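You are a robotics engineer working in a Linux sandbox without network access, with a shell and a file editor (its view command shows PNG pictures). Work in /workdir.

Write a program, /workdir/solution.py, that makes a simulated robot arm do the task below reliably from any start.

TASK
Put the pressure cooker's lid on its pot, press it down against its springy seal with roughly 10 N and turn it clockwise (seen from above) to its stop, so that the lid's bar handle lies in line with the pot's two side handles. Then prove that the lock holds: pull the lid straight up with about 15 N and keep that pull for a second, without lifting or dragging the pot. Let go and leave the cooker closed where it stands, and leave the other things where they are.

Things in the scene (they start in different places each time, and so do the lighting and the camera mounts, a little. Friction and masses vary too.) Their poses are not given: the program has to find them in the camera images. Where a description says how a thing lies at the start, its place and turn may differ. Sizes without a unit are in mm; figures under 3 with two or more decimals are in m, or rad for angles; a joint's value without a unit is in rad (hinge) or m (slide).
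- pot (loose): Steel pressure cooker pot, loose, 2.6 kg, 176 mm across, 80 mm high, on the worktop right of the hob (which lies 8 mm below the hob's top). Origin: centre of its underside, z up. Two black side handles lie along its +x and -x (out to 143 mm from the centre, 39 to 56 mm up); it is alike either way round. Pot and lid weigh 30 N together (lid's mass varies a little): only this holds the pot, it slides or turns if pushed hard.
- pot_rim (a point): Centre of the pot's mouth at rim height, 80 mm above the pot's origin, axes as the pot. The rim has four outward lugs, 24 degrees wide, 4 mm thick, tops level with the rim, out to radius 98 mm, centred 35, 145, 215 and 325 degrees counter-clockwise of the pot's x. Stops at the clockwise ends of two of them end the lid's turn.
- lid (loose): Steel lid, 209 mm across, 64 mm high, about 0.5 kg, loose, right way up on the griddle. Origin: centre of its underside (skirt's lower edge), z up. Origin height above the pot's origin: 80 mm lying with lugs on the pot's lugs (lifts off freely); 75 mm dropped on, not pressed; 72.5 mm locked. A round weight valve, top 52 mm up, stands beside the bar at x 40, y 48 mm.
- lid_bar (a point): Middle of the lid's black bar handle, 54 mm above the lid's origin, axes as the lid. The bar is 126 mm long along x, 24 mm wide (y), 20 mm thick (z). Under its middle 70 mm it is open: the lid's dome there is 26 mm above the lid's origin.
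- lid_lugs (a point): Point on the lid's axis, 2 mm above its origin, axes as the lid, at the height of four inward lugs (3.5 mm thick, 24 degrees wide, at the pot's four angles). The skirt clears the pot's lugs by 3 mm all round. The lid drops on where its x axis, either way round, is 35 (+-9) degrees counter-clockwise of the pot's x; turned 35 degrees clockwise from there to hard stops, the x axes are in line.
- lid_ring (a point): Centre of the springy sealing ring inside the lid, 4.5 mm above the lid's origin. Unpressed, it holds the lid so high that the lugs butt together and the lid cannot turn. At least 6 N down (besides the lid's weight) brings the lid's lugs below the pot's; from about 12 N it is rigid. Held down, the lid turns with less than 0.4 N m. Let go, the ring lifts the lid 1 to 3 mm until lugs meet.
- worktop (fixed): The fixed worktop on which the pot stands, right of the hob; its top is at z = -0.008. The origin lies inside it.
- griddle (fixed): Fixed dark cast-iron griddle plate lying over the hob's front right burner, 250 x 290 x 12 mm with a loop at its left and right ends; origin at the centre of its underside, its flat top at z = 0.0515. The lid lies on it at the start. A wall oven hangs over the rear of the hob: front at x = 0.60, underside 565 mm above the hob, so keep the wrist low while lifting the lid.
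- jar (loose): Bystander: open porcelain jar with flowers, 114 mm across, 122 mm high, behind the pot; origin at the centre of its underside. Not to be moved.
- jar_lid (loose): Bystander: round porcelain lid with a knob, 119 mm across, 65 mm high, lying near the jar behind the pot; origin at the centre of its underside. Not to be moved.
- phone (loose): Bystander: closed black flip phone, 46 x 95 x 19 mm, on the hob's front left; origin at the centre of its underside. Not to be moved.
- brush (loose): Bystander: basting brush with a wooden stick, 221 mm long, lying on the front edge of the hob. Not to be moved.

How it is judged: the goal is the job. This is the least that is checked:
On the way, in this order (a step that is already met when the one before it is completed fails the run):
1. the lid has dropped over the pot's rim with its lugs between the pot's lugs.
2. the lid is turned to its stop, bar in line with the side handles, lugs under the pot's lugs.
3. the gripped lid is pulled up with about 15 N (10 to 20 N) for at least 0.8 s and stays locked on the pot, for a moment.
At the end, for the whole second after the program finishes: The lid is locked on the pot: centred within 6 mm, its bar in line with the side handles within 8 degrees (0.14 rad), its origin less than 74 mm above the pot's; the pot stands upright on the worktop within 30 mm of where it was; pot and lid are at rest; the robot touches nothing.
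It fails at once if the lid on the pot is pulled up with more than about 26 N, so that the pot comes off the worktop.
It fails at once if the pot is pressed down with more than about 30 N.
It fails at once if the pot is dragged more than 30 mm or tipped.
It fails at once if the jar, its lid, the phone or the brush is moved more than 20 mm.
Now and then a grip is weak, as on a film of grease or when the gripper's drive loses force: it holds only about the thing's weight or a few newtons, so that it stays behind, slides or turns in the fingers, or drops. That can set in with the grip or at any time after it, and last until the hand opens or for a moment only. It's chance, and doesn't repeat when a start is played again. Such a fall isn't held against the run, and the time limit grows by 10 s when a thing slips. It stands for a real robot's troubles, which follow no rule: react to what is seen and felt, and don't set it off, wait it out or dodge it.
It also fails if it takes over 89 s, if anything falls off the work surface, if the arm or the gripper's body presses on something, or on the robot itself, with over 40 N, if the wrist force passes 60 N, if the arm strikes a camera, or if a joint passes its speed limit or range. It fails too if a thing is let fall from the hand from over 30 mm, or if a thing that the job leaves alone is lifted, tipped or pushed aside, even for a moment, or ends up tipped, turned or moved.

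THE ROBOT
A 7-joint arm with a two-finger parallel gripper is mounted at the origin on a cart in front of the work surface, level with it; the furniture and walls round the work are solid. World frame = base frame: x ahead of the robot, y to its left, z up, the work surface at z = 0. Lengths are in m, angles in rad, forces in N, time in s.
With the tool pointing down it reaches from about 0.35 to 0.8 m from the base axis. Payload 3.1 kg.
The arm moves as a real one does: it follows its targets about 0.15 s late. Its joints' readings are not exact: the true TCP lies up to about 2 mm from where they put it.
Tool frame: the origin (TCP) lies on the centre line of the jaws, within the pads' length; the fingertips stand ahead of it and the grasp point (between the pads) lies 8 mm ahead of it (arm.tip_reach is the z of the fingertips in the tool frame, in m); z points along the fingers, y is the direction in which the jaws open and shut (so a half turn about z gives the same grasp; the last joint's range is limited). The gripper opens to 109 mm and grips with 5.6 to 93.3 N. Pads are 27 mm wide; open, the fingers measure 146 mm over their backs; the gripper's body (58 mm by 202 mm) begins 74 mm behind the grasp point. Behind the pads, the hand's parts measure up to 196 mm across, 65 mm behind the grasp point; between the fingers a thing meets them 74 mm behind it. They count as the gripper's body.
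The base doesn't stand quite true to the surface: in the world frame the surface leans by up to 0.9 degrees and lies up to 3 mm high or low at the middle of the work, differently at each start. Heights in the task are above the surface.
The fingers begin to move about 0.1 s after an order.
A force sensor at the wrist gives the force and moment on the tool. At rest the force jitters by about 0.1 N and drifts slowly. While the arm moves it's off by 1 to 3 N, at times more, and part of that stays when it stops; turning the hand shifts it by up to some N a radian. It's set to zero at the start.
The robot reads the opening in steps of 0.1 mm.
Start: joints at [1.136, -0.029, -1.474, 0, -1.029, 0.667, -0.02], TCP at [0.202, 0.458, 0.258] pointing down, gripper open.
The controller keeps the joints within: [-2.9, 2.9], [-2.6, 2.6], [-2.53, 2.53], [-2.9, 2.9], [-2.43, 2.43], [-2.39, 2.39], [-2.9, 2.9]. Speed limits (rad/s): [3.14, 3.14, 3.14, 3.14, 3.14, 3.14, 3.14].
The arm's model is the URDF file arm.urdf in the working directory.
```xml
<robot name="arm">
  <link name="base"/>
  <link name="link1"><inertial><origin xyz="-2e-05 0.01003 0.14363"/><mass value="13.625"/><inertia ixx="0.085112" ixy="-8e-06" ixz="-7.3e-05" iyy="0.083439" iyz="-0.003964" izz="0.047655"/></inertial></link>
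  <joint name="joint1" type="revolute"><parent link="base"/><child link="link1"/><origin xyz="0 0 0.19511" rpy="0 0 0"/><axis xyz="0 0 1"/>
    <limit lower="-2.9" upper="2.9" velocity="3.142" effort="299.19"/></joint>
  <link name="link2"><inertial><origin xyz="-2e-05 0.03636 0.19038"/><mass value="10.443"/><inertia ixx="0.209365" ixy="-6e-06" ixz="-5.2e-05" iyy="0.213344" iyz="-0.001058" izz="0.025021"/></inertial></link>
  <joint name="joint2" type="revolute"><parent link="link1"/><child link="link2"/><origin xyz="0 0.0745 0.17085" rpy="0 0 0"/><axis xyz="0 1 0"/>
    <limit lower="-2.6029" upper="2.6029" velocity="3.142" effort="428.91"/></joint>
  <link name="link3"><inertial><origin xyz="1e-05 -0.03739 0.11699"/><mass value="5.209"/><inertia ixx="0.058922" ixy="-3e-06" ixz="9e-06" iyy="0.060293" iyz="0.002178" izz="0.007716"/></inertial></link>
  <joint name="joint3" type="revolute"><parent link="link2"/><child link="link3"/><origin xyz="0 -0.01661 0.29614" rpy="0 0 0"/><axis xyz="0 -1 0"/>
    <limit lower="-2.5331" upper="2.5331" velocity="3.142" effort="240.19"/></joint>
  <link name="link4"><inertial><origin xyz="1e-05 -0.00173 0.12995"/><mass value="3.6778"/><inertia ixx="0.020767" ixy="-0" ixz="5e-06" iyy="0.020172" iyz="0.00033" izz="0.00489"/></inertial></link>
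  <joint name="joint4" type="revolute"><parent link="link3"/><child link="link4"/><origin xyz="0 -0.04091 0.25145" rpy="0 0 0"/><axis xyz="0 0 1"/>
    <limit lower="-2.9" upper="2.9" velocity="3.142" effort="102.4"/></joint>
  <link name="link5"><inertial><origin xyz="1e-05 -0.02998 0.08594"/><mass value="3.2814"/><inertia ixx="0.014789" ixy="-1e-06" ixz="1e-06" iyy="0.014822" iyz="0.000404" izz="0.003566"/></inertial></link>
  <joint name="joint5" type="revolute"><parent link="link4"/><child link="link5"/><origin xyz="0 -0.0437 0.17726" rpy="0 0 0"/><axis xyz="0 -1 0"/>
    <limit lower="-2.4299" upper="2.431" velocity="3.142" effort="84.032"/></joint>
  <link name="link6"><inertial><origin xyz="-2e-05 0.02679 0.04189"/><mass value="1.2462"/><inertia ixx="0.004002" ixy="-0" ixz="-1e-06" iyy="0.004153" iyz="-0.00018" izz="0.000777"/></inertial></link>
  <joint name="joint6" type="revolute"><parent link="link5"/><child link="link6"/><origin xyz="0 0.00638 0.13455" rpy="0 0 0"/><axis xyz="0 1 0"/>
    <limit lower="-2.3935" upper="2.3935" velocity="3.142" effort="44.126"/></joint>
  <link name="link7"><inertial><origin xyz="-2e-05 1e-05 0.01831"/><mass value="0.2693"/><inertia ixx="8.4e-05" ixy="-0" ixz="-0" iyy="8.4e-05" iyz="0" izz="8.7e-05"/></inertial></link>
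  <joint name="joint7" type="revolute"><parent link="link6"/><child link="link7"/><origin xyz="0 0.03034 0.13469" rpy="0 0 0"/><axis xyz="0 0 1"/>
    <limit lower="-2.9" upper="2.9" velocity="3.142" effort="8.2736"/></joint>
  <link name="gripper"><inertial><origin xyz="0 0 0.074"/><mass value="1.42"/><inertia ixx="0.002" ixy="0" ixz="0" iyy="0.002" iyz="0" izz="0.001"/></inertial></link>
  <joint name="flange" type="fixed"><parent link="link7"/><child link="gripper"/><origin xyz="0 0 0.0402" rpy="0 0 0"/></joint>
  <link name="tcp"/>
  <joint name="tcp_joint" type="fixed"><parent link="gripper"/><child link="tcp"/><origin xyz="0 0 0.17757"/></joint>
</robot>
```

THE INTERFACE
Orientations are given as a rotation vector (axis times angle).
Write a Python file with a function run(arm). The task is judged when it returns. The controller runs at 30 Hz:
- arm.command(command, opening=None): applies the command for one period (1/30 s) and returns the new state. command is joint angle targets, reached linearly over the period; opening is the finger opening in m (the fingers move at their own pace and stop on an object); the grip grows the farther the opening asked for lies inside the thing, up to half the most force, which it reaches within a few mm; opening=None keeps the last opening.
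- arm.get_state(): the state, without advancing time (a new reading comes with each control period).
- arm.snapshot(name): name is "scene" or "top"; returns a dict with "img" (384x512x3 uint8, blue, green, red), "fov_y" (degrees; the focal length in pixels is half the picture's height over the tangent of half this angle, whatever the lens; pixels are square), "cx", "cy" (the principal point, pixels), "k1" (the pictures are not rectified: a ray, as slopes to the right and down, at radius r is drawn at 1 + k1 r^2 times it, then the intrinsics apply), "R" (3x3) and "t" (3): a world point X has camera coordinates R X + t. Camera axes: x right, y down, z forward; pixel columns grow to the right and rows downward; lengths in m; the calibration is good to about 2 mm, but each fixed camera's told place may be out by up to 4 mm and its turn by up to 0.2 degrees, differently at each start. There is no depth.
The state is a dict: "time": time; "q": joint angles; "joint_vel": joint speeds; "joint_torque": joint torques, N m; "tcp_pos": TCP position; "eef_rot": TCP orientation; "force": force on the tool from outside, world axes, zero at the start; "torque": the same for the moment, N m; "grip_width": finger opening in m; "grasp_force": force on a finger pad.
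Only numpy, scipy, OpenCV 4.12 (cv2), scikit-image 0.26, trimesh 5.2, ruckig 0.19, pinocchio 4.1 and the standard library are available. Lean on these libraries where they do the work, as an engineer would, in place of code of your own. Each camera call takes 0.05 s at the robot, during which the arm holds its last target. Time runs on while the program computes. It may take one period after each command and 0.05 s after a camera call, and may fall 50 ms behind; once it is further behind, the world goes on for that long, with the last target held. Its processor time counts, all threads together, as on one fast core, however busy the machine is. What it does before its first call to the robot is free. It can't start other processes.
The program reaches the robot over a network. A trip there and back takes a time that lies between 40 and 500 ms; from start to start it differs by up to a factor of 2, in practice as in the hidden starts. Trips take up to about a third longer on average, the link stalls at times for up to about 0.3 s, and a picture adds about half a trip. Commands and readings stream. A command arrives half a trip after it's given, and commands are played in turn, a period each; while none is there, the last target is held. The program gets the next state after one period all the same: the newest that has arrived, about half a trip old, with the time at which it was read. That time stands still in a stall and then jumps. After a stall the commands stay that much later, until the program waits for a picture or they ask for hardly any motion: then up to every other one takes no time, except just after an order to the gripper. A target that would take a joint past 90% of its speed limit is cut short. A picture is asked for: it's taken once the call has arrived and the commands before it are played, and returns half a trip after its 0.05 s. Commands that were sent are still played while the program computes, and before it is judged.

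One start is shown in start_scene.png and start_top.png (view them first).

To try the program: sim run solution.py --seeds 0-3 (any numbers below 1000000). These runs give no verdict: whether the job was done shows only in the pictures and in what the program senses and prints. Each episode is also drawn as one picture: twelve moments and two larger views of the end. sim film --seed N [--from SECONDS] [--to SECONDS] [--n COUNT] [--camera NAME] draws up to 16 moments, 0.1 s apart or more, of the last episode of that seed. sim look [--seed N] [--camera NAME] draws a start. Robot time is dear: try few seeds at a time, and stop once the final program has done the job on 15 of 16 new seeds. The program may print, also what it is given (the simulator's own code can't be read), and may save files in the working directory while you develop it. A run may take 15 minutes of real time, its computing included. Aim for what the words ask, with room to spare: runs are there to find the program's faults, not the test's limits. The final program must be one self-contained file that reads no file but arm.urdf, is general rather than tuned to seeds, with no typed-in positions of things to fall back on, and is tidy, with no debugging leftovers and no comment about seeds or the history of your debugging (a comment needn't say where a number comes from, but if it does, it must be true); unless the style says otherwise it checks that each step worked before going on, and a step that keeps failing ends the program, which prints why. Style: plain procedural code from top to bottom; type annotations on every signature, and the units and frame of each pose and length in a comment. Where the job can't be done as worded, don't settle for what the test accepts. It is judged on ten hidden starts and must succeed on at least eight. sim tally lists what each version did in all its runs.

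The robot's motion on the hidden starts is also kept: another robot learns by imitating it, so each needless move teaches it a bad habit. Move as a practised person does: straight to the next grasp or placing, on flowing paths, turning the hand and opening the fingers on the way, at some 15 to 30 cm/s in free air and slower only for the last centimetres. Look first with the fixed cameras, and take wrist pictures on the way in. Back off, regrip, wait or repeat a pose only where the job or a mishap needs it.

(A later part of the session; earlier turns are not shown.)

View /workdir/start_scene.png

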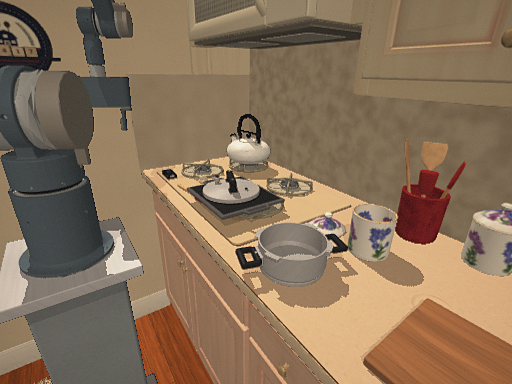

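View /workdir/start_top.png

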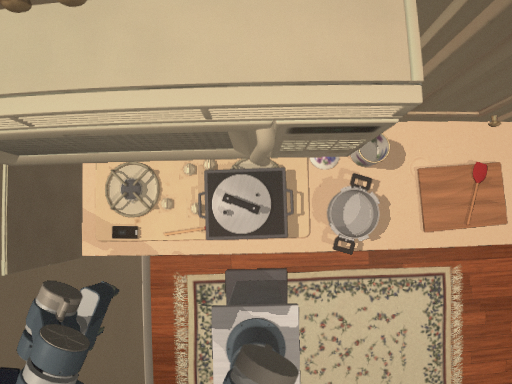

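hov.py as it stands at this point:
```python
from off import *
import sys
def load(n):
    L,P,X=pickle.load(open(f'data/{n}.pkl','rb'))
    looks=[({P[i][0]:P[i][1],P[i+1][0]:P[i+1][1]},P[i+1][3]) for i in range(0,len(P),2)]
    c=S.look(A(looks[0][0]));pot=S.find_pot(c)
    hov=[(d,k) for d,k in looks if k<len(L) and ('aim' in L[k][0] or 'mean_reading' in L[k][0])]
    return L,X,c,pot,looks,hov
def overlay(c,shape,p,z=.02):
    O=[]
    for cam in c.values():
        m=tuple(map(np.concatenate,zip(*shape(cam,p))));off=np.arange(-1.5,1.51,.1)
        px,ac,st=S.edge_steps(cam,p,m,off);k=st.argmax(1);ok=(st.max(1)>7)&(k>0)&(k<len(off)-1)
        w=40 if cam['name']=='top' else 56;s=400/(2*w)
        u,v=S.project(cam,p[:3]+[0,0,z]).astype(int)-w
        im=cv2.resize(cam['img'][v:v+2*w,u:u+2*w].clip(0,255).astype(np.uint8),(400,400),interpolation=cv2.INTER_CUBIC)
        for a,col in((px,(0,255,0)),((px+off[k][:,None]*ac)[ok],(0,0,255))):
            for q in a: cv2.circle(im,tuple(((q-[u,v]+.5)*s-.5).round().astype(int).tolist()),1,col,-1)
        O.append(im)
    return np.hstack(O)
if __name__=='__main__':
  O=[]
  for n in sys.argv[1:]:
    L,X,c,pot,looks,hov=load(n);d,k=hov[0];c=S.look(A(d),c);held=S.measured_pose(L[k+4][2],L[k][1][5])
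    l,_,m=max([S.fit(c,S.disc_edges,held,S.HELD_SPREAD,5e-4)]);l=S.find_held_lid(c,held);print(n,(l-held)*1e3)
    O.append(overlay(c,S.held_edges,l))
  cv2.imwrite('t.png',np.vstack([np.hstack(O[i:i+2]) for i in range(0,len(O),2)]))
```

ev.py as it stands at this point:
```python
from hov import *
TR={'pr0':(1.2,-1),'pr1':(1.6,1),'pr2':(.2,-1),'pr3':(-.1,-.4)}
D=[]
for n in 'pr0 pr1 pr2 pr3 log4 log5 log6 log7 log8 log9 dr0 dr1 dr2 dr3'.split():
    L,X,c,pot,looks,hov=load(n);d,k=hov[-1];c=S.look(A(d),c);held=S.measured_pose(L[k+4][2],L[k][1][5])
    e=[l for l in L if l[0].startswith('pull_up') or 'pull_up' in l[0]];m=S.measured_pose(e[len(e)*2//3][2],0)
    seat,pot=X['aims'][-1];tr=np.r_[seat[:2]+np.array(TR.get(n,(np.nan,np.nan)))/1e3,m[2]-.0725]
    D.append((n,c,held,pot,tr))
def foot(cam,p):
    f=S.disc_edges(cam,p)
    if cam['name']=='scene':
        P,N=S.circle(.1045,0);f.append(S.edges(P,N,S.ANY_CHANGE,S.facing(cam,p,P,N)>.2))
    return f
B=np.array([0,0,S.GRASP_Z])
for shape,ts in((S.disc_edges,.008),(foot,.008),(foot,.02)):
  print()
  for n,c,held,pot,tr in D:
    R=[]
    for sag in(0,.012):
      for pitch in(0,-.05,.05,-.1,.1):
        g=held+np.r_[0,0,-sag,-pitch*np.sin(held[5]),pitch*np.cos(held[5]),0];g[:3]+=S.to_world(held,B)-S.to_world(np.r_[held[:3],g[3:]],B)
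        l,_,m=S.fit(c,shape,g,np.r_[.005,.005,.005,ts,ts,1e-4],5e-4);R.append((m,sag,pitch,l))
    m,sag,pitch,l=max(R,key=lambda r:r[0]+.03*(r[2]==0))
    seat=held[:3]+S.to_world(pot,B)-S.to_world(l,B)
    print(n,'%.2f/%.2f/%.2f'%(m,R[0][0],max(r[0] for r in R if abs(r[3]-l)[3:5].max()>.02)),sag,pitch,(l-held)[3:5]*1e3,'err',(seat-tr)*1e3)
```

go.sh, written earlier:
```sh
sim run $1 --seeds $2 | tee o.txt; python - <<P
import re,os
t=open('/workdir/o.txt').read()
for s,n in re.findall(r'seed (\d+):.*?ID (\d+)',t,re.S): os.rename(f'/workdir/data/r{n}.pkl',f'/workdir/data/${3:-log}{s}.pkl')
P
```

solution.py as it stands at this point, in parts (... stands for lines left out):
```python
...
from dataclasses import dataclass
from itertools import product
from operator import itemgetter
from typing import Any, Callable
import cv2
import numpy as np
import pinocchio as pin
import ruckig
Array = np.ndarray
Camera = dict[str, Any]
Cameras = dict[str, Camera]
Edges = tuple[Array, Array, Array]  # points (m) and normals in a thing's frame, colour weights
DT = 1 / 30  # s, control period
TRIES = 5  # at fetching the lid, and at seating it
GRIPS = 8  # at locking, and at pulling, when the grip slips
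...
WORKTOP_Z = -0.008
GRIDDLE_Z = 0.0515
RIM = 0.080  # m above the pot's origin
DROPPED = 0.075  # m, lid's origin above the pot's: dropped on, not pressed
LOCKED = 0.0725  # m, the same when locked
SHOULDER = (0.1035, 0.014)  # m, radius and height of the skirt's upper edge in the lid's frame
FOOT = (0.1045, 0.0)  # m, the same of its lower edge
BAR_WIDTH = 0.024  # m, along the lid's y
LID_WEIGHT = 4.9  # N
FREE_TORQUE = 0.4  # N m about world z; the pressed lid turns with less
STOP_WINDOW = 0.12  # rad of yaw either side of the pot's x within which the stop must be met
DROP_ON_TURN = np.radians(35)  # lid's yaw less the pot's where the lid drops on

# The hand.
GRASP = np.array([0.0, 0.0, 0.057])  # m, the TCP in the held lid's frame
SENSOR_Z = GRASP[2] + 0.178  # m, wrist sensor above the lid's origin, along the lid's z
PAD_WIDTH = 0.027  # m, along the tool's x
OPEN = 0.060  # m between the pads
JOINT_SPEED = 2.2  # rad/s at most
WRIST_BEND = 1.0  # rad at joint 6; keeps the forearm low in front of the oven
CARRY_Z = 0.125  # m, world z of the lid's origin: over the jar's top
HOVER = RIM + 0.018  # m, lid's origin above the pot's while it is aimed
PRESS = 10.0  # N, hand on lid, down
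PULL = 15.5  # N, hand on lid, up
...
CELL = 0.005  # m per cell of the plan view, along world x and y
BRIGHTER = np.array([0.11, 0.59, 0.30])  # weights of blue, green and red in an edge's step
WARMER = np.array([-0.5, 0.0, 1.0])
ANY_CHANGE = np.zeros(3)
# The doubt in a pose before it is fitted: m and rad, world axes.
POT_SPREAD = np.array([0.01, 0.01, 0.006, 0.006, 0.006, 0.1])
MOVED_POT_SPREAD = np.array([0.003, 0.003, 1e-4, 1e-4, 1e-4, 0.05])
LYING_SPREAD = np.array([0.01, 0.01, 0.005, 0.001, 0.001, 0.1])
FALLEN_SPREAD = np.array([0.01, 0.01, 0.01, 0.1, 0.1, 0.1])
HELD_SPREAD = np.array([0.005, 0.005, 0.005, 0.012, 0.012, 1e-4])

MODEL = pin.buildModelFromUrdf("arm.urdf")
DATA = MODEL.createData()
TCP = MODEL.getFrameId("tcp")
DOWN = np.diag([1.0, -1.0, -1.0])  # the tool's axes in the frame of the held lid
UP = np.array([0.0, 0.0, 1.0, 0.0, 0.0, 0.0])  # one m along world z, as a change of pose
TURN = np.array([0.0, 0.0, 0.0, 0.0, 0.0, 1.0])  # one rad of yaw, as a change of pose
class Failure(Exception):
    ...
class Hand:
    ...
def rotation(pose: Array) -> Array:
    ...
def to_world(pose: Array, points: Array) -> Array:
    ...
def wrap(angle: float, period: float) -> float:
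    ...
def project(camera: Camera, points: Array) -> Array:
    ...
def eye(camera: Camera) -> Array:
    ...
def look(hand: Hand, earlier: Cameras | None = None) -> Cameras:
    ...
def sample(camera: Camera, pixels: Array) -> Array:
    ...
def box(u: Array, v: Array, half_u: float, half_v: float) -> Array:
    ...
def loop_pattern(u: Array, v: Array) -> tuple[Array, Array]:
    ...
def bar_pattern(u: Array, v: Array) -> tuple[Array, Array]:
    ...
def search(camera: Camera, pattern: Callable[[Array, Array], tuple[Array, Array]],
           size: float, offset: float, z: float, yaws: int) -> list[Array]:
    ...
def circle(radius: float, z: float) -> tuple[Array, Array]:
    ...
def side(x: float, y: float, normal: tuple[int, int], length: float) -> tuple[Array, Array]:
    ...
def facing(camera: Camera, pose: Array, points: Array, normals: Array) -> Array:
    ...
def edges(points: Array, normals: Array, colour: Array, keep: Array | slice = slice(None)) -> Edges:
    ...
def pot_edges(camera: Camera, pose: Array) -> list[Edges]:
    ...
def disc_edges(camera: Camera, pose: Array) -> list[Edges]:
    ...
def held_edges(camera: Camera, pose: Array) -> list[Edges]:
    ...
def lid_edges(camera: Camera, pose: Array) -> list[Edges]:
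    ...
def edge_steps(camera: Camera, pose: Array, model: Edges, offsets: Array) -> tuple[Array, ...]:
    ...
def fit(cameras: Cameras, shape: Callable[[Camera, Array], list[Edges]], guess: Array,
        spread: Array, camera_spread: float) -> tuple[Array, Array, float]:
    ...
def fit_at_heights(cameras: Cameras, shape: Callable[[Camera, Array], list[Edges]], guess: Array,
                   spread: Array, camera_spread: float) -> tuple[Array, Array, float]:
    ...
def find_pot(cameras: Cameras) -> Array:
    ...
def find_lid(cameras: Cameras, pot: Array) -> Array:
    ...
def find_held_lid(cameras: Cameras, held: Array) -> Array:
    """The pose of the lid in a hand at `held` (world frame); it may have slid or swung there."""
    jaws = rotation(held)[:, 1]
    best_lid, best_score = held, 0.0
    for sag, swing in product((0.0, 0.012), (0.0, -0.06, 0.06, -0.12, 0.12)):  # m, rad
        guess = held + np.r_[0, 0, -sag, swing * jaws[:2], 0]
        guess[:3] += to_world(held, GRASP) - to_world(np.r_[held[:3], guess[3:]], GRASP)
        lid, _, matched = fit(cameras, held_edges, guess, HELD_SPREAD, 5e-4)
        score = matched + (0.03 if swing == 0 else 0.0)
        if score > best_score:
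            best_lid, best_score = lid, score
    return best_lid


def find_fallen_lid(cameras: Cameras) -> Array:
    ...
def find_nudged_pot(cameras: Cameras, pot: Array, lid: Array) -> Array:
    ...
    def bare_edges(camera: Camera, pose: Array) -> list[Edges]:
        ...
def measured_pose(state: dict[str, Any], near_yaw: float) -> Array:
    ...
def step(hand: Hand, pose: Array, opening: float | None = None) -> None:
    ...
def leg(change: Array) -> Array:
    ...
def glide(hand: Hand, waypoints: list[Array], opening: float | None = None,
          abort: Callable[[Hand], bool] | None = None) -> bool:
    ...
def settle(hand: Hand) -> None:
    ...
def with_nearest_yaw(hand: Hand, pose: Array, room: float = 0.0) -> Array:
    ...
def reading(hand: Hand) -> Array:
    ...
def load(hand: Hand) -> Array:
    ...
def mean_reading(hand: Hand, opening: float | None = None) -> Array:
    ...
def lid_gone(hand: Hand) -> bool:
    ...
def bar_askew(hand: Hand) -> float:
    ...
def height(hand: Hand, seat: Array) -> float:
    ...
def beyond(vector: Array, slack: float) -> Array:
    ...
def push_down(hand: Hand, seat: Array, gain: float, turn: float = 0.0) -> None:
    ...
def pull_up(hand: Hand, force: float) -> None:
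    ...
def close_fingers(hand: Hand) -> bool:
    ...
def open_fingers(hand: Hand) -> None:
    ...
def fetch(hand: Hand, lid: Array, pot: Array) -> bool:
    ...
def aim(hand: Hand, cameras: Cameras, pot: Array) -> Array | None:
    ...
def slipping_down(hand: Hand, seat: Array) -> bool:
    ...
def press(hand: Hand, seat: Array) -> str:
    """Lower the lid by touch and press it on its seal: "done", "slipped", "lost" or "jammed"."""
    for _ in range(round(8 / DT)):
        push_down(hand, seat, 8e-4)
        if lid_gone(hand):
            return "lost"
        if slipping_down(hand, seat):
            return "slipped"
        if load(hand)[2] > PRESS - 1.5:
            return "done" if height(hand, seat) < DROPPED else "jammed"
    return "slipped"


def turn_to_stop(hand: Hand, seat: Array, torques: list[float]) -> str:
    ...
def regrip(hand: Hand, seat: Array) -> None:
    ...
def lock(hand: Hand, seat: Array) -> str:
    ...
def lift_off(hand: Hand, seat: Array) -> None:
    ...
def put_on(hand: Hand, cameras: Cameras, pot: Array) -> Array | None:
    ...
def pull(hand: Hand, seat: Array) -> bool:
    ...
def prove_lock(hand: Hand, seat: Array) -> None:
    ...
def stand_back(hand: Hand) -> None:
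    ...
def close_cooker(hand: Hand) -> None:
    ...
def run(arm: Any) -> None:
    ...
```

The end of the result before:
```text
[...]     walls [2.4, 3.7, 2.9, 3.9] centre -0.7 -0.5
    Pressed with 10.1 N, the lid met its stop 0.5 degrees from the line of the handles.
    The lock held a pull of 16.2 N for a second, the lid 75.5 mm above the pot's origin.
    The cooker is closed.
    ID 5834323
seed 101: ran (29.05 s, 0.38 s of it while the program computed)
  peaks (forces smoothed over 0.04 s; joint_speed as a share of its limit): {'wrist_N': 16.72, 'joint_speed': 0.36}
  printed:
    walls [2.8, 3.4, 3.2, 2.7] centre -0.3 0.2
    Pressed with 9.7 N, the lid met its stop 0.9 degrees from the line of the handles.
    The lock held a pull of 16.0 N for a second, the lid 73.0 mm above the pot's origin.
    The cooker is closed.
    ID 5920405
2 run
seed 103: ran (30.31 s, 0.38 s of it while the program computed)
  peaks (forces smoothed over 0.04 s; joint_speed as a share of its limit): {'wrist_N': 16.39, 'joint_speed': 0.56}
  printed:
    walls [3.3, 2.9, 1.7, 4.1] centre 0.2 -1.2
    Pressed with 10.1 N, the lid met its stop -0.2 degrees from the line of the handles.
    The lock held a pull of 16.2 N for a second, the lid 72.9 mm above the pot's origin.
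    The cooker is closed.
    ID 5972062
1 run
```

```bash
cd /workdir; cat > ev.py <<'E'
from hov import *
TR={'pr0':(1.2,-1),'pr1':(1.6,1),'pr2':(.2,-1),'pr3':(-.1,-.4)}
D=[];W=[]
for n in 'pr0 pr1 pr2 pr3 pr20 pr25 pr100 pr101 pr103 log100 log101 log4 log5 log6 log7 log8 log9 jm1 sl7 sl4 dr1 dr2 dr3'.split():
    L,X,c,pot,looks,hov=load(n);d,k=hov[-1];c=S.look(A(d),c);held=S.measured_pose(L[k+4][2],L[k][1][5])
    e=[l for l in L if 'pull_up' in l[0]];m=S.measured_pose(e[len(e)*2//3][2],0)
    seat,pot=X['aims'][-1];tr=np.r_[seat[:2]+np.array(X.get('centre',TR.get(n,(np.nan,np.nan))))/1e3,m[2]-.0725]
    D.append((n,c,held,pot,tr))
    op=[l for l in L[-60:] if l[2]['grip_width']>.04][:6]
    W.append((L[k][3][2]-np.mean([l[2]['force'][2] for l in L[k:k+5]]),np.mean([l[2]['force'][2]-l[3][2] for l in op])))
print('weight, residual',np.mean(W,0),np.std(W,0))
B=S.GRASP
for t0,t1,bonus in((.012,.012,.03),(.004,.012,.03),(.002,.012,.05),(.002,.006,.05)):
  E=[]
  for n,c,held,pot,tr in D:
    R=[];j=S.rotation(held)[:,1]
    for sag in(0,.012):
      for pitch in(0,-.06,.06,-.12,.12):
        g=held+np.r_[0,0,-sag,pitch*j[:2],0];g[:3]+=S.to_world(held,B)-S.to_world(np.r_[held[:3],g[3:]],B);ts=t1 if pitch else t0
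        l,_,m=S.fit(c,S.held_edges,g,np.r_[.005,.005,.005,ts,ts,1e-4],5e-4);R.append((m+bonus*(pitch==0),sag,pitch,l))
    m,sag,pitch,l=max(R,key=lambda r:r[0])
    E.append(np.r_[(held[:3]+S.to_world(pot,B)-S.to_world(l,B)-tr)*1e3,pitch*100])
  E=np.array(E);print(t0,t1,bonus,'\nx',E[:9,0],'\ny',E[:9,1],'\nz',E[:,2],'\np',E[:,3].astype(int))
E
python ev.py
```

```text
weight, residual [5.2 0.2] [0.4 0.3]
0.012 0.012 0.03 
x [-1.4 -1.8 -0.1  0.3 -0.9 -1.4  0.6  0.3 -0.2] 
y [ 1.  -0.9  0.5 -0.3 -1.4 -0.5  0.5 -0.2  1.2] 
z [ 0.1  1.  -0.7  0.1  0.4 -0.1 -3.  -0.5 -0.4 -3.3 -0.5  2.  -0.8 -0.  -0.4 -1.2 -1.3  0.8 -0.9  1.9  0.2 -0.9 -0.2] 
p [  0   0   0   0   0   0   0   0   0   0   0   0   0   0   0   0   0   0   0   0  -6 -12   0]
0.004 0.012 0.03 
x [-1.2 -1.7 -0.2  0.1 -0.8 -1.4  0.1  0.3 -0. ] 
y [ 1.1 -1.   0.6 -0.1 -1.2 -0.4  0.  -0.2  1.3] 
z [ 0.2  1.  -0.8  0.2  0.4 -0.1 -1.2 -0.4 -0.5 -1.5 -0.4  1.1 -0.9 -0.  -0.  -1.4 -1.3  0.7 -0.7  1.7  0.2 -0.9  0.2] 
p [  0   0   0   0   0   0   0   0   0   0   0   0   0   0   0   0   0   0   0  -6  -6 -12   0]
0.002 0.012 0.05 
x [-1.1 -1.4 -0.2  0.  -0.8 -1.5  0.   0.2  0.1] 
y [ 1.1 -0.9  0.6  0.1 -1.2 -0.5 -0.  -0.2  1.3] 
z [ 0.2  1.  -0.8  0.1  0.4  0.4 -1.1 -0.3 -0.6 -1.2 -0.4  1.6 -0.8 -0.  -0.3 -1.6 -1.1  0.6 -0.5  1.7  0.2 -0.9  0.2] 
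p [  0   0   0   0   0   0   0   0   0   0   0   0   0   0   0   0   0   0   0  -6  -6 -12   0]
0.002 0.006 0.05 
x [-1.1 -1.4 -0.2  0.  -0.8 -1.5  0.   0.2  0.1] 
y [ 1.1 -0.9  0.6  0.1 -1.2 -0.5 -0.  -0.2  1.3] 
z [ 0.2  1.  -0.8  0.1  0.4  0.4 -1.1 -0.3 -0.6 -1.2 -0.4  1.6 -0.8 -0.  -0.3 -1.6 -1.1  0.6 -0.5  1.7  0.5 -1.2  0.2] 
p [  0   0   0   0   0   0   0   0   0   0   0   0   0   0   0   0   0   0   0  -6 -12  -6   0]
```

```bash
cd /workdir; python - <<'E'
s=open('solution.py').read()
def rep(a,b):
    global s
    assert a in s,a
    s=s.replace(a,b)
rep("HELD_SPREAD = np.array([0.005, 0.005, 0.005, 0.012, 0.012, 1e-4])","HELD_SPREAD = np.array([0.005, 0.005, 0.005, 0.003, 0.003, 1e-4])\nSWUNG_SPREAD = np.array([0.005, 0.005, 0.005, 0.012, 0.012, 1e-4])")
rep('''        lid, _, matched = fit(cameras, held_edges, guess, HELD_SPREAD, 5e-4)
        score = matched + (0.03 if swing == 0 else 0.0)
''','''        spread, handicap = (SWUNG_SPREAD, 0.05) if swing else (HELD_SPREAD, 0.0)
        lid, _, matched = fit(cameras, held_edges, guess, spread, 5e-4)
        score = matched - handicap
''')
rep("LID_WEIGHT = 4.9","LID_WEIGHT = 5.0")
rep('height(hand, seat) < DROPPED else','height(hand, seat) < DROPPED + 0.0005 else')
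open('solution.py','w').write(s)
E
awk 'length>100{print FILENAME": "FNR}' solution.py; sim run solution.py --seeds 200-207 | grep -v peaks.xx
```

```text
seed 200: ran (18.61 s, 0.32 s of it while the program computed)
  peaks (forces smoothed over 0.04 s; joint_speed as a share of its limit): {'wrist_N': 16.86, 'joint_speed': 0.25}
  printed:
    Pressed with 9.9 N, the lid met its stop 0.4 degrees from the line of the handles.
    The lock held a pull of 16.2 N for a second, the lid 72.7 mm above the pot's origin.
    The cooker is closed.
seed 201: ran (19.85 s, 0.33 s of it while the program computed)
  peaks (forces smoothed over 0.04 s; joint_speed as a share of its limit): {'wrist_N': 16.91, 'joint_speed': 0.28}
  printed:
    Pressed with 10.0 N, the lid met its stop -0.2 degrees from the line of the handles.
    The lock held a pull of 15.8 N for a second, the lid 72.5 mm above the pot's origin.
    The cooker is closed.
seed 202: ran (18.82 s, 0.33 s of it while the program computed)
  peaks (forces smoothed over 0.04 s; joint_speed as a share of its limit): {'wrist_N': 16.51, 'joint_speed': 0.58}
  printed:
    Pressed with 10.1 N, the lid met its stop -0.3 degrees from the line of the handles.
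    The lock held a pull of 16.2 N for a second, the lid 73.4 mm above the pot's origin.
    The cooker is closed.
seed 203: ran (18.7 s, 0.34 s of it while the program computed)
  peaks (forces smoothed over 0.04 s; joint_speed as a share of its limit): {'wrist_N': 17.06, 'joint_speed': 0.21}
  printed:
    Pressed with 10.1 N, the lid met its stop 1.1 degrees from the line of the handles.
    The lock held a pull of 16.6 N for a second, the lid 73.3 mm above the pot's origin.
    The cooker is closed.
seed 204: ran (20.04 s, 0.31 s of it while the program computed)
  peaks (forces smoothed over 0.04 s; joint_speed as a share of its limit): {'wrist_N': 17.68, 'joint_speed': 0.2}
  printed:
    Pressed with 9.9 N, the lid met its stop -0.5 degrees from the line of the handles.
    The lock held a pull of 15.9 N for a second, the lid 71.6 mm above the pot's origin.
    The cooker is closed.
seed 205: ran (27.77 s, 0.3 s of it while the program computed)
  peaks (forces smoothed over 0.04 s; joint_speed as a share of its limit): {'wrist_N': 17.2, 'joint_speed': 0.34}
  printed:
    The grip slipped: taking the bar again.
    The grip slipped: taking the bar again.
    Pressed with 9.9 N, the lid met its stop 1.2 degrees from the line of the handles.
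    The lock held a pull of 16.4 N for a second, the lid 72.8 mm above the pot's origin.
    The cooker is closed.
seed 206: ran (20.66 s, 0.32 s of it while the program computed)
  peaks (forces smoothed over 0.04 s; joint_speed as a share of its limit): {'wrist_N': 16.16, 'joint_speed': 0.41}
  printed:
    Pressed with 9.5 N, the lid met its stop -0.8 degrees from the line of the handles.
    The lock held a pull of 16.4 N for a second, the lid 71.9 mm above the pot's origin.
    The cooker is closed.
seed 207: ran (19.17 s, 0.38 s of it while the program computed)
  peaks (forces smoothed over 0.04 s; joint_speed as a share of its limit): {'wrist_N': 18.03, 'joint_speed': 0.34}
  printed:
    Pressed with 9.8 N, the lid met its stop 0.2 degrees from the line of the handles.
    The lock held a pull of 16.1 N for a second, the lid 72.7 mm above the pot's origin.
    The cooker is closed.
seed 200 drawn, picture: /workdir/pics/film_81_200.png
seed 201 drawn, picture: /workdir/pics/film_81_201.png
seed 202 drawn, picture: /workdir/pics/film_81_202.png
seed 203 drawn, picture: /workdir/pics/film_81_203.png
seed 204 drawn, picture: /workdir/pics/film_81_204.png
seed 205 drawn, picture: /workdir/pics/film_81_205.png
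seed 206 drawn, picture: /workdir/pics/film_81_206.png
seed 207 drawn, picture: /workdir/pics/film_81_207.png
8 run
```

```bash
cd /workdir; sim run solution.py --seeds 208-215; python - <<'E'
import cv2,glob,numpy as np
F=[sorted(glob.glob(f'/workdir/pics/film_*_{s}.png'))[-1] for s in range(200,216)]
T=[]
for f in F:
    im=cv2.imread(f);a=cv2.resize(im[70:200,90:290],None,fx=2,fy=2);b=im[830:1090,790:1190];T.append(np.hstack([a,b]))
cv2.imwrite('/workdir/t.png',np.vstack([np.hstack(T[i:i+2]) for i in range(0,16,2)]))
E
```

View /workdir/t.png

```text
seed 208: ran (19.98 s, 0.33 s of it while the program computed)
  peaks (forces smoothed over 0.04 s; joint_speed as a share of its limit): {'wrist_N': 18.46, 'joint_speed': 0.24}
  printed:
    Pressed with 10.1 N, the lid met its stop 0.7 degrees from the line of the handles.
    The lock held a pull of 15.9 N for a second, the lid 72.7 mm above the pot's origin.
    The cooker is closed.
seed 209: ran (20.04 s, 0.34 s of it while the program computed)
  peaks (forces smoothed over 0.04 s; joint_speed as a share of its limit): {'wrist_N': 19.0, 'joint_speed': 0.33}
  printed:
    Pressed with 10.0 N, the lid met its stop 0.4 degrees from the line of the handles.
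    The lock held a pull of 15.6 N for a second, the lid 73.3 mm above the pot's origin.
    The cooker is closed.
seed 210: ran (19.24 s, 0.37 s of it while the program computed)
  peaks (forces smoothed over 0.04 s; joint_speed as a share of its limit): {'wrist_N': 17.23, 'joint_speed': 0.39}
  printed:
    Pressed with 10.0 N, the lid met its stop -0.3 degrees from the line of the handles.
    The lock held a pull of 15.7 N for a second, the lid 72.3 mm above the pot's origin.
    The cooker is closed.
seed 211: ran (19.57 s, 0.37 s of it while the program computed)
  peaks (forces smoothed over 0.04 s; joint_speed as a share of its limit): {'wrist_N': 16.43, 'joint_speed': 0.22}
  printed:
    Pressed with 9.8 N, the lid met its stop -0.6 degrees from the line of the handles.
    The lock held a pull of 16.3 N for a second, the lid 72.7 mm above the pot's origin.
    The cooker is closed.
seed 212: ran (18.52 s, 0.31 s of it while the program computed)
  peaks (forces smoothed over 0.04 s; joint_speed as a share of its limit): {'wrist_N': 16.34, 'joint_speed': 0.25}
  printed:
    Pressed with 9.7 N, the lid met its stop 0.8 degrees from the line of the handles.
    The lock held a pull of 16.2 N for a second, the lid 72.7 mm above the pot's origin.
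    The cooker is closed.
seed 213: ran (18.63 s, 0.36 s of it while the program computed)
  peaks (forces smoothed over 0.04 s; joint_speed as a share of its limit): {'wrist_N': 17.05, 'joint_speed': 0.43}
  printed:
    Pressed with 10.1 N, the lid met its stop 0.8 degrees from the line of the handles.
    The lock held a pull of 16.3 N for a second, the lid 73.4 mm above the pot's origin.
    The cooker is closed.
seed 214: ran (19.06 s, 0.35 s of it while the program computed)
  peaks (forces smoothed over 0.04 s; joint_speed as a share of its limit): {'wrist_N': 16.72, 'joint_speed': 0.24}
  printed:
    Pressed with 9.5 N, the lid met its stop 0.5 degrees from the line of the handles.
    The lock held a pull of 16.2 N for a second, the lid 71.5 mm above the pot's origin.
    The cooker is closed.
seed 215: ran (19.17 s, 0.36 s of it while the program computed)
  peaks (forces smoothed over 0.04 s; joint_speed as a share of its limit): {'wrist_N': 17.71, 'joint_speed': 0.21}
  printed:
    Pressed with 10.0 N, the lid met its stop -0.1 degrees from the line of the handles.
    The lock held a pull of 15.8 N for a second, the lid 73.7 mm above the pot's origin.
    The cooker is closed.
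seed 208 drawn, picture: /workdir/pics/film_89_208.png
seed 209 drawn, picture: /workdir/pics/film_89_209.png
seed 210 drawn, picture: /workdir/pics/film_89_210.png
seed 211 drawn, picture: /workdir/pics/film_89_211.png
seed 212 drawn, picture: /workdir/pics/film_89_212.png
seed 213 drawn, picture: /workdir/pics/film_89_213.png
seed 214 drawn, picture: /workdir/pics/film_89_214.png
seed 215 drawn, picture: /workdir/pics/film_89_215.png
8 run
```

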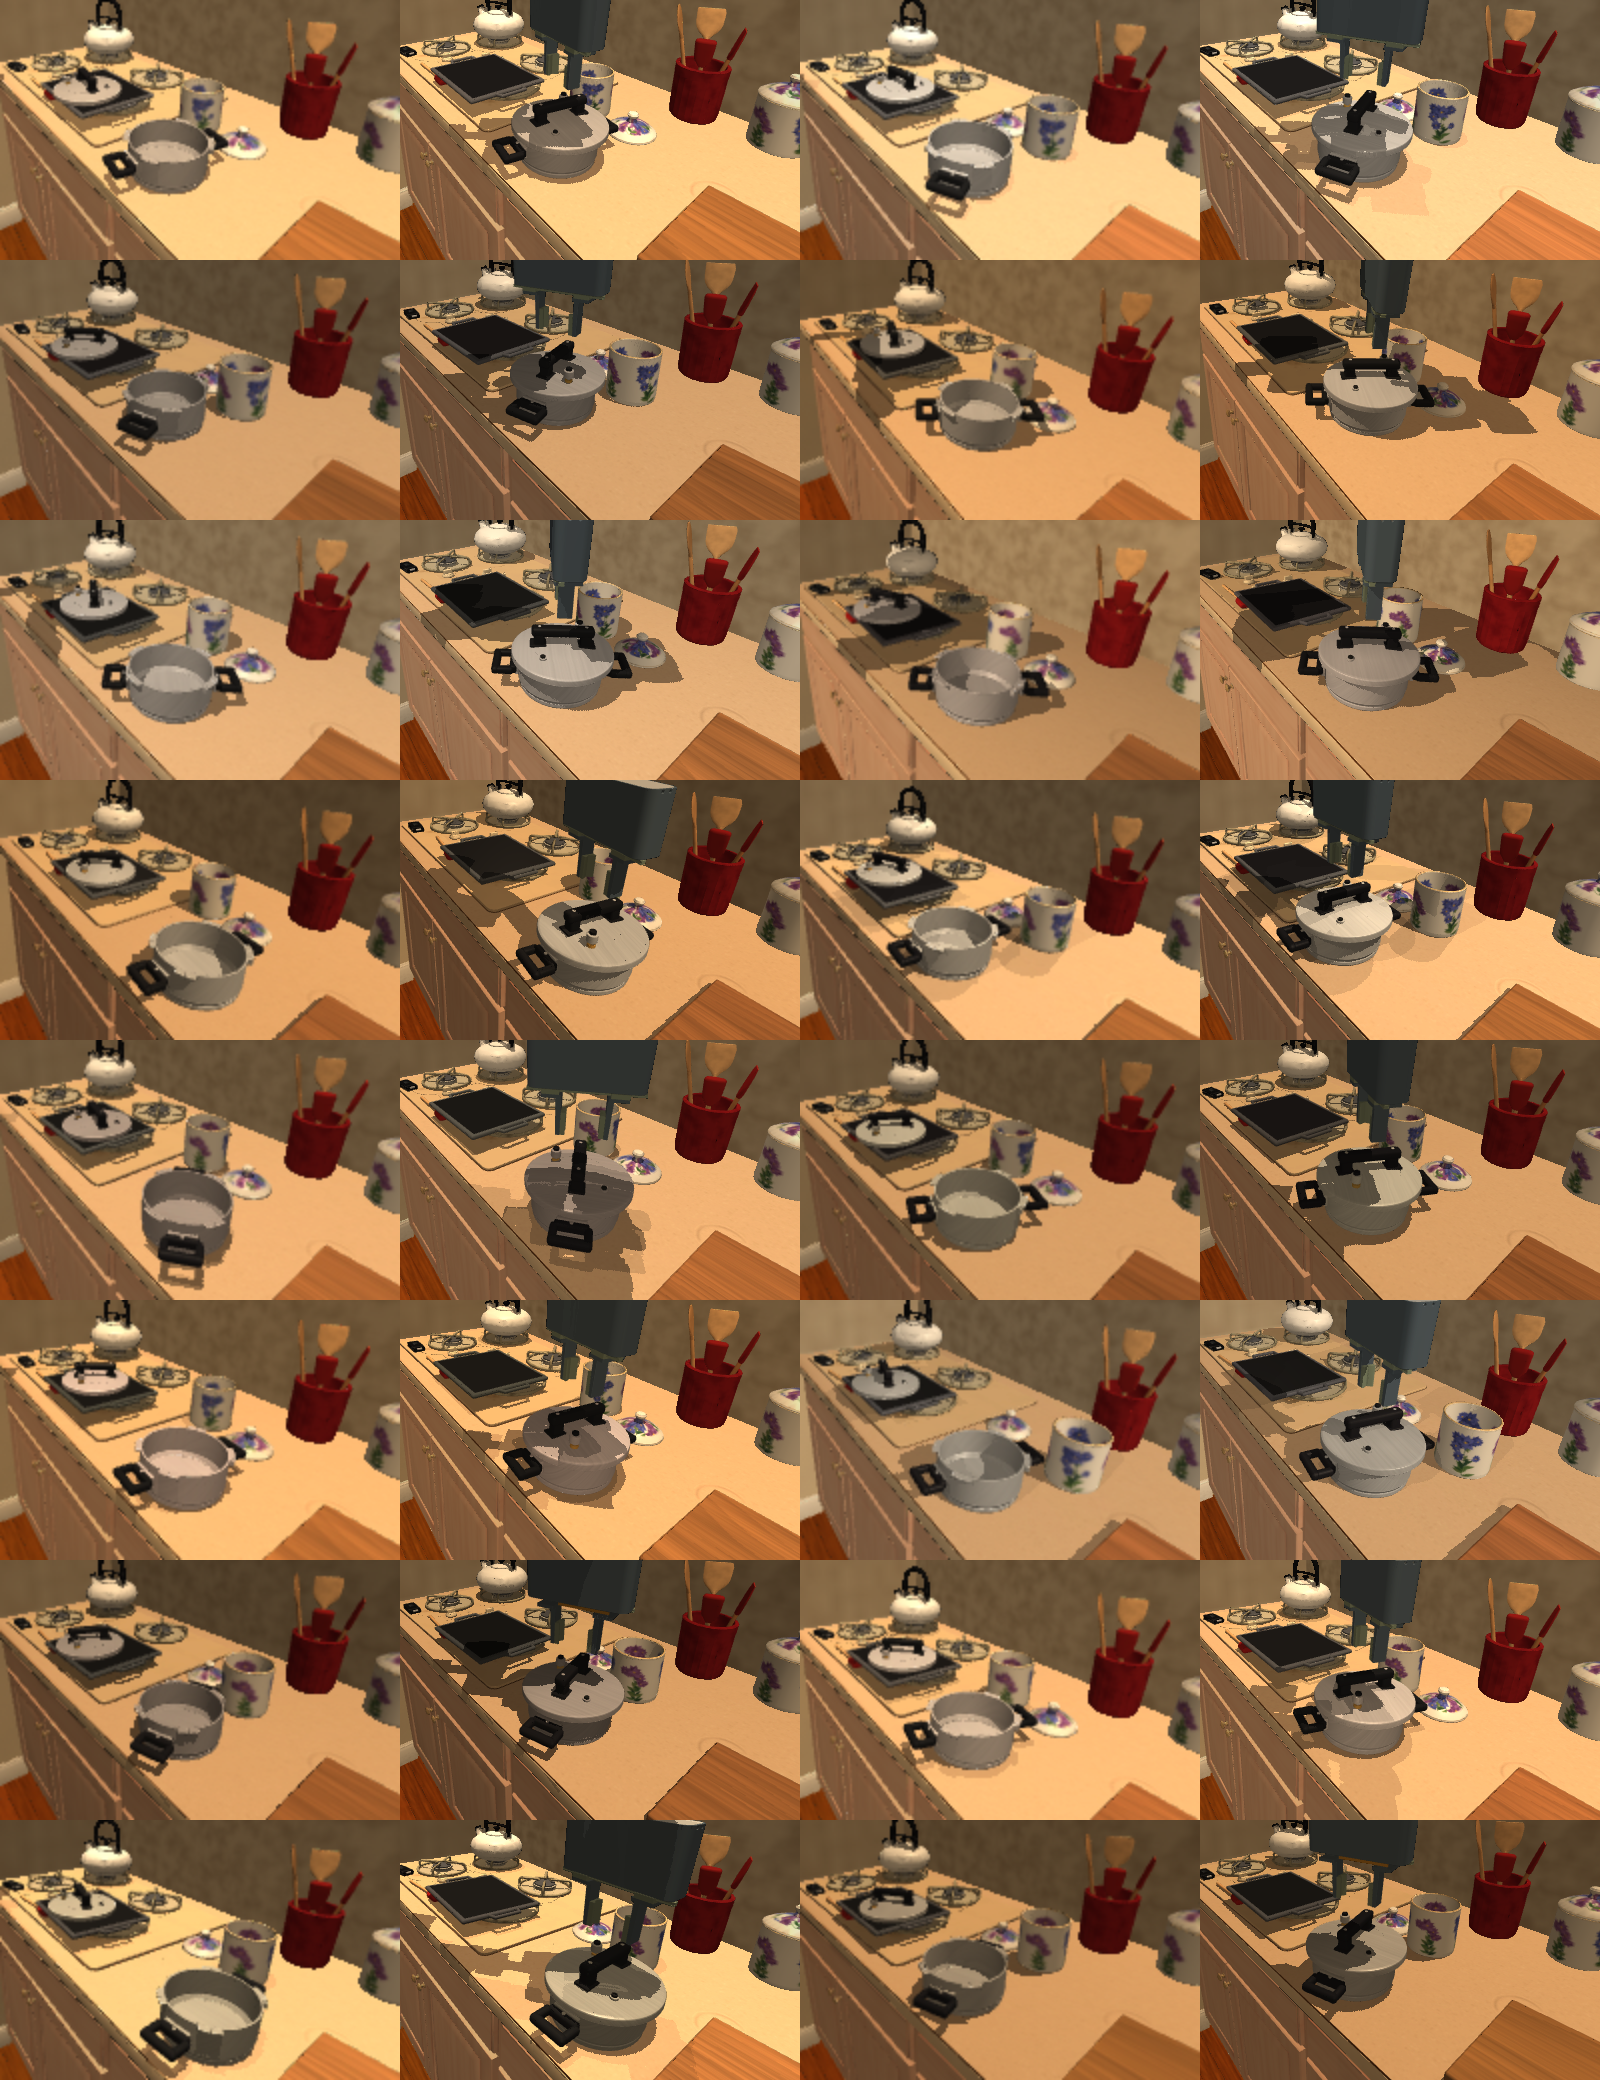

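```bash
cd /workdir; sim tally solution.py | tail -20; grep -n "print(\|lambda\|seed" solution.py; sed -n 315,445p solution.py; mkdir -p dev; mv $(ls *.py | grep -v '^solution.py$') go.sh o.txt data t.png s.png u.png pot.png lid.png dev/; rm -rf __pycache__; ls
```

```text
version 1, cap.py: 2 runs, on seeds 0-1; peak wrist force 1 N, highest fall 0 mm, largest shift of a thing to be left alone 0 mm
version 2, cap.py: 29 runs, on seeds 2-29,103; peak wrist force 1 N, highest fall 0 mm, largest shift of a thing to be left alone 0 mm
version 3, exp1.py: 2 runs, on seeds 2-3; peak wrist force 10 N, highest fall 0 mm, largest shift of a thing to be left alone 0 mm
version 4, dev.py: 11 runs, on seeds 0-2,4-9,100-101; peak wrist force 31 N, highest fall 0 mm, largest shift of a thing to be left alone 35 mm
version 5, probe.py: 4 runs, on seeds 0-3; peak wrist force 18 N, highest fall 0 mm, largest shift of a thing to be left alone 3 mm
version 6, drop.py: 4 runs, on seeds 0-3; peak wrist force 18 N, highest fall 54 mm, largest shift of a thing to be left alone 3 mm
version 7, slip.py: 6 runs, on seeds 4-9; peak wrist force 18 N, highest fall 0 mm, largest shift of a thing to be left alone 3 mm
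version 8, jam.py: 2 runs, on seeds 0-1; peak wrist force 17 N, highest fall 0 mm, largest shift of a thing to be left alone 2 mm
version 9, solution.py: 8 runs, on seeds 100-107; peak wrist force 19 N, highest fall 0 mm, largest shift of a thing to be left alone 15 mm
version 10, probe.py: 5 runs, on seeds 20,25,100-101,103; peak wrist force 18 N, highest fall 0 mm, largest shift of a thing to be left alone 2 mm
version 11, solution.py as it stands: 16 runs, on seeds 200-215; peak wrist force 19 N, highest fall 0 mm, largest shift of a thing to be left alone 3 mm
683:                print(f"Pressed with {load(hand)[2]:.1f} N, the lid met its stop "
693:    print("The grip slipped: taking the bar again.")
740:        print("The lid is not seated: lifting it to aim again.")
762:            print(f"The lock held a pull of {-load(hand)[2]:.1f} N for a second, the lid "
799:        print("The lid is not in the hand: looking for it.")
809:    print("The cooker is closed.")
820:        print(f"Stopped: {failure}.")
    """The best of fits that start at several heights about a guess (world frame); see `fit`."""
    fits = [fit(cameras, shape, guess + rise * UP, spread, camera_spread)
            for rise in (0.0, -0.007, 0.007, -0.014, 0.014)]  # m along world z
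    enough = max(matched for _, _, matched in fits) - 0.03
    return next(result for result in fits if result[2] >= enough)


def find_pot(cameras: Cameras) -> Array:
    """The pot's pose (world frame); corrects the cameras' places so that they agree on it."""
    handles = 0.048  # m above the pot's origin
    for seen in search(cameras["top"], loop_pattern, 0.055, 0.121, WORKTOP_Z + handles, 36):
        guess = seen - handles * UP
        pot, shifts, matched = fit_at_heights(cameras, pot_edges, guess, POT_SPREAD, 0.003)
        if matched > 0.6:
            break
    else:
        raise Failure("the pot was not found in the pictures")
    for camera, shift in zip(cameras.values(), shifts):
        camera["t"] = camera["t"] + camera["R"] @ shift
    return pot


def find_lid(cameras: Cameras, pot: Array) -> Array:
    """The pose (world frame) of the lid on the griddle, which leans as the pot does."""
    bar = 0.06  # m above the lid's origin
    for guess in search(cameras["top"], bar_pattern, 0.09, 0.0, GRIDDLE_Z + bar, 18):
        guess[3:5] = pot[3:5]
        lid, _, matched = fit_at_heights(cameras, lid_edges, guess - bar * UP, LYING_SPREAD, 0.001)
        if matched > 0.5:
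            return lid
    raise Failure("the lid was not found in the pictures")


def find_held_lid(cameras: Cameras, held: Array) -> Array:
    """The pose of the lid in a hand at `held` (world frame); it may have slid or swung there."""
    jaws = rotation(held)[:, 1]
    best_lid, best_score = held, 0.0
    for sag, swing in product((0.0, 0.012), (0.0, -0.06, 0.06, -0.12, 0.12)):  # m, rad
        guess = held + np.r_[0, 0, -sag, swing * jaws[:2], 0]
        guess[:3] += to_world(held, GRASP) - to_world(np.r_[held[:3], guess[3:]], GRASP)
        spread, handicap = (SWUNG_SPREAD, 0.05) if swing else (HELD_SPREAD, 0.0)
        lid, _, matched = fit(cameras, held_edges, guess, spread, 5e-4)
        score = matched - handicap
        if score > best_score:
            best_lid, best_score = lid, score
    return best_lid


def find_fallen_lid(cameras: Cameras) -> Array:
    """The pose (world frame) of a lid that may lie at any height and lean on something.

    The bar is found from above; heights along that ray and leans are scored in both pictures.
    """
    leans = np.mgrid[-0.8:0.81:0.08, -0.8:0.81:0.08].reshape(2, -1).T  # rad about world x and y
    leans = leans[np.linalg.norm(leans, axis=1) < 0.81]
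    bar = np.linspace([-0.05, 0, 0.054], [0.05, 0, 0.054], 7)  # m, lid's frame
    outline = circle(*SHOULDER)[0][::3]  # m, lid's frame
    origin = eye(cameras["top"])
    best_lid, best_matched = np.zeros(6), 0.0
    for seen in search(cameras["top"], bar_pattern, 0.09, 0.0, 0.1, 18)[:4]:
        shares = (np.arange(0.04, 0.15, 0.006) - origin[2]) / (seen[2] - origin[2])
        middles = origin + shares[:, None] * (seen[:3] - origin)  # m, world frame
        axes = np.array([rotation(np.r_[0, 0, 0, lean, seen[5]]) for lean in leans])
        places = middles[:, None] - axes @ bar.mean(0)  # m, world frame; by height and lean
        points = np.concatenate(places[:, :, None] + np.r_[bar, outline] @ axes.swapaxes(1, 2))
        score = np.zeros(len(points))
        for camera in cameras.values():
            pixels = project(camera, points)
            ring = pixels[:, len(bar):]
            across = (np.roll(ring, 1, 1) - np.roll(ring, -1, 1))[..., ::-1] * [-1, 1]
            across *= 1.2 / np.linalg.norm(across, axis=2, keepdims=True)
            contrast = abs(sample(camera, ring + across) - sample(camera, ring - across)).max(2)
            bar_brightness = sample(camera, pixels[:, :len(bar)]).mean((1, 2))
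            score += np.minimum(contrast, 50).mean(1) - 0.2 * bar_brightness
        for index in np.argsort(-score)[:14]:
            level, lean = divmod(index, len(leans))
            guess = np.r_[places[level, lean], leans[lean], seen[5]]
            lid, _, matched = fit(cameras, lid_edges, guess, FALLEN_SPREAD, 0.001)
            if matched > best_matched:
                best_lid, best_matched = lid, matched
        if best_matched > 0.55:
            break
    if best_matched < 0.4:
        raise Failure("the fallen lid was not found in the pictures")
    return best_lid


def find_nudged_pot(cameras: Cameras, pot: Array, lid: Array) -> Array:
    """The pot's pose anew, from the edges that the lid leaves bare; poses in the world frame."""
    cover = to_world(lid, np.r_[circle(0.112, 0.0)[0], circle(0.112, 0.02)[0]])  # m, world frame

    def bare_edges(camera: Camera, pose: Array) -> list[Edges]:
        """The pot's edges (m, pot's frame) outside the lid's outline in the picture."""
        hull = cv2.convexHull(project(camera, cover).astype(np.float32))
        found = []
        for points, normals, colours in pot_edges(camera, pose):
            bare = np.array([cv2.pointPolygonTest(hull, tuple(pixel), False) < 0
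                             for pixel in project(camera, to_world(pose, points))], dtype=bool)
            found.append((points[bare], normals[bare], colours[bare]))
        return found

    moved, _, matched = fit(cameras, bare_edges, pot, MOVED_POT_SPREAD, 1e-4)
    return moved if matched > 0.5 else pot


# ---------------------------------------------------------------- motion

def measured_pose(state: dict[str, Any], near_yaw: float) -> Array:
    """The hand's pose (world frame) in a reading, its yaw within half a turn of near_yaw."""
    axes = pin.exp3(np.asarray(state["eef_rot"])) @ DOWN
    yaw = near_yaw + wrap(np.arctan2(axes[1, 0] - axes[0, 1], axes[0, 0] + axes[1, 1]) - near_yaw,
                          2 * np.pi)
    lean = pin.log3(axes @ rotation(yaw * TURN).T)
    return np.r_[state["tcp_pos"] - axes @ GRASP, lean[:2], yaw]


def step(hand: Hand, pose: Array, opening: float | None = None) -> None:
    """Command a nearby pose (world frame) and an opening (m), as a rule in one period."""
    axes, place = rotation(pose) @ DOWN, to_world(pose, GRASP)  # of the tool; m, world frame
    q = hand.q.copy()
    travel = np.linalg.norm(pose[:3] - hand.pose[:3])  # m
    bend = q[5] + (WRIST_BEND - q[5]) * travel / 0.2  # rad; takes up the arm's spare freedom
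    for _ in range(3):
        jacobian = pin.computeFrameJacobian(MODEL, DATA, q, TCP, pin.LOCAL_WORLD_ALIGNED)
        tool = DATA.oMf[TCP]
        error = np.r_[place - tool.translation, pin.log3(axes @ tool.rotation.T), bend - q[5]]
        q += np.linalg.solve(np.vstack([jacobian, np.eye(7)[5]]), error)
    room = np.minimum(q - MODEL.lowerPositionLimit, MODEL.upperPositionLimit - q)  # rad
    periods = int(abs(q - hand.q).max() / (JOINT_SPEED * DT)) + 1
    if room.min() < 0.02 or periods > 4:
        raise Failure("the way on lies outside the arm's reach")
arm.urdf
dev
pics
solution.py
start_scene.png
start_top.png
```

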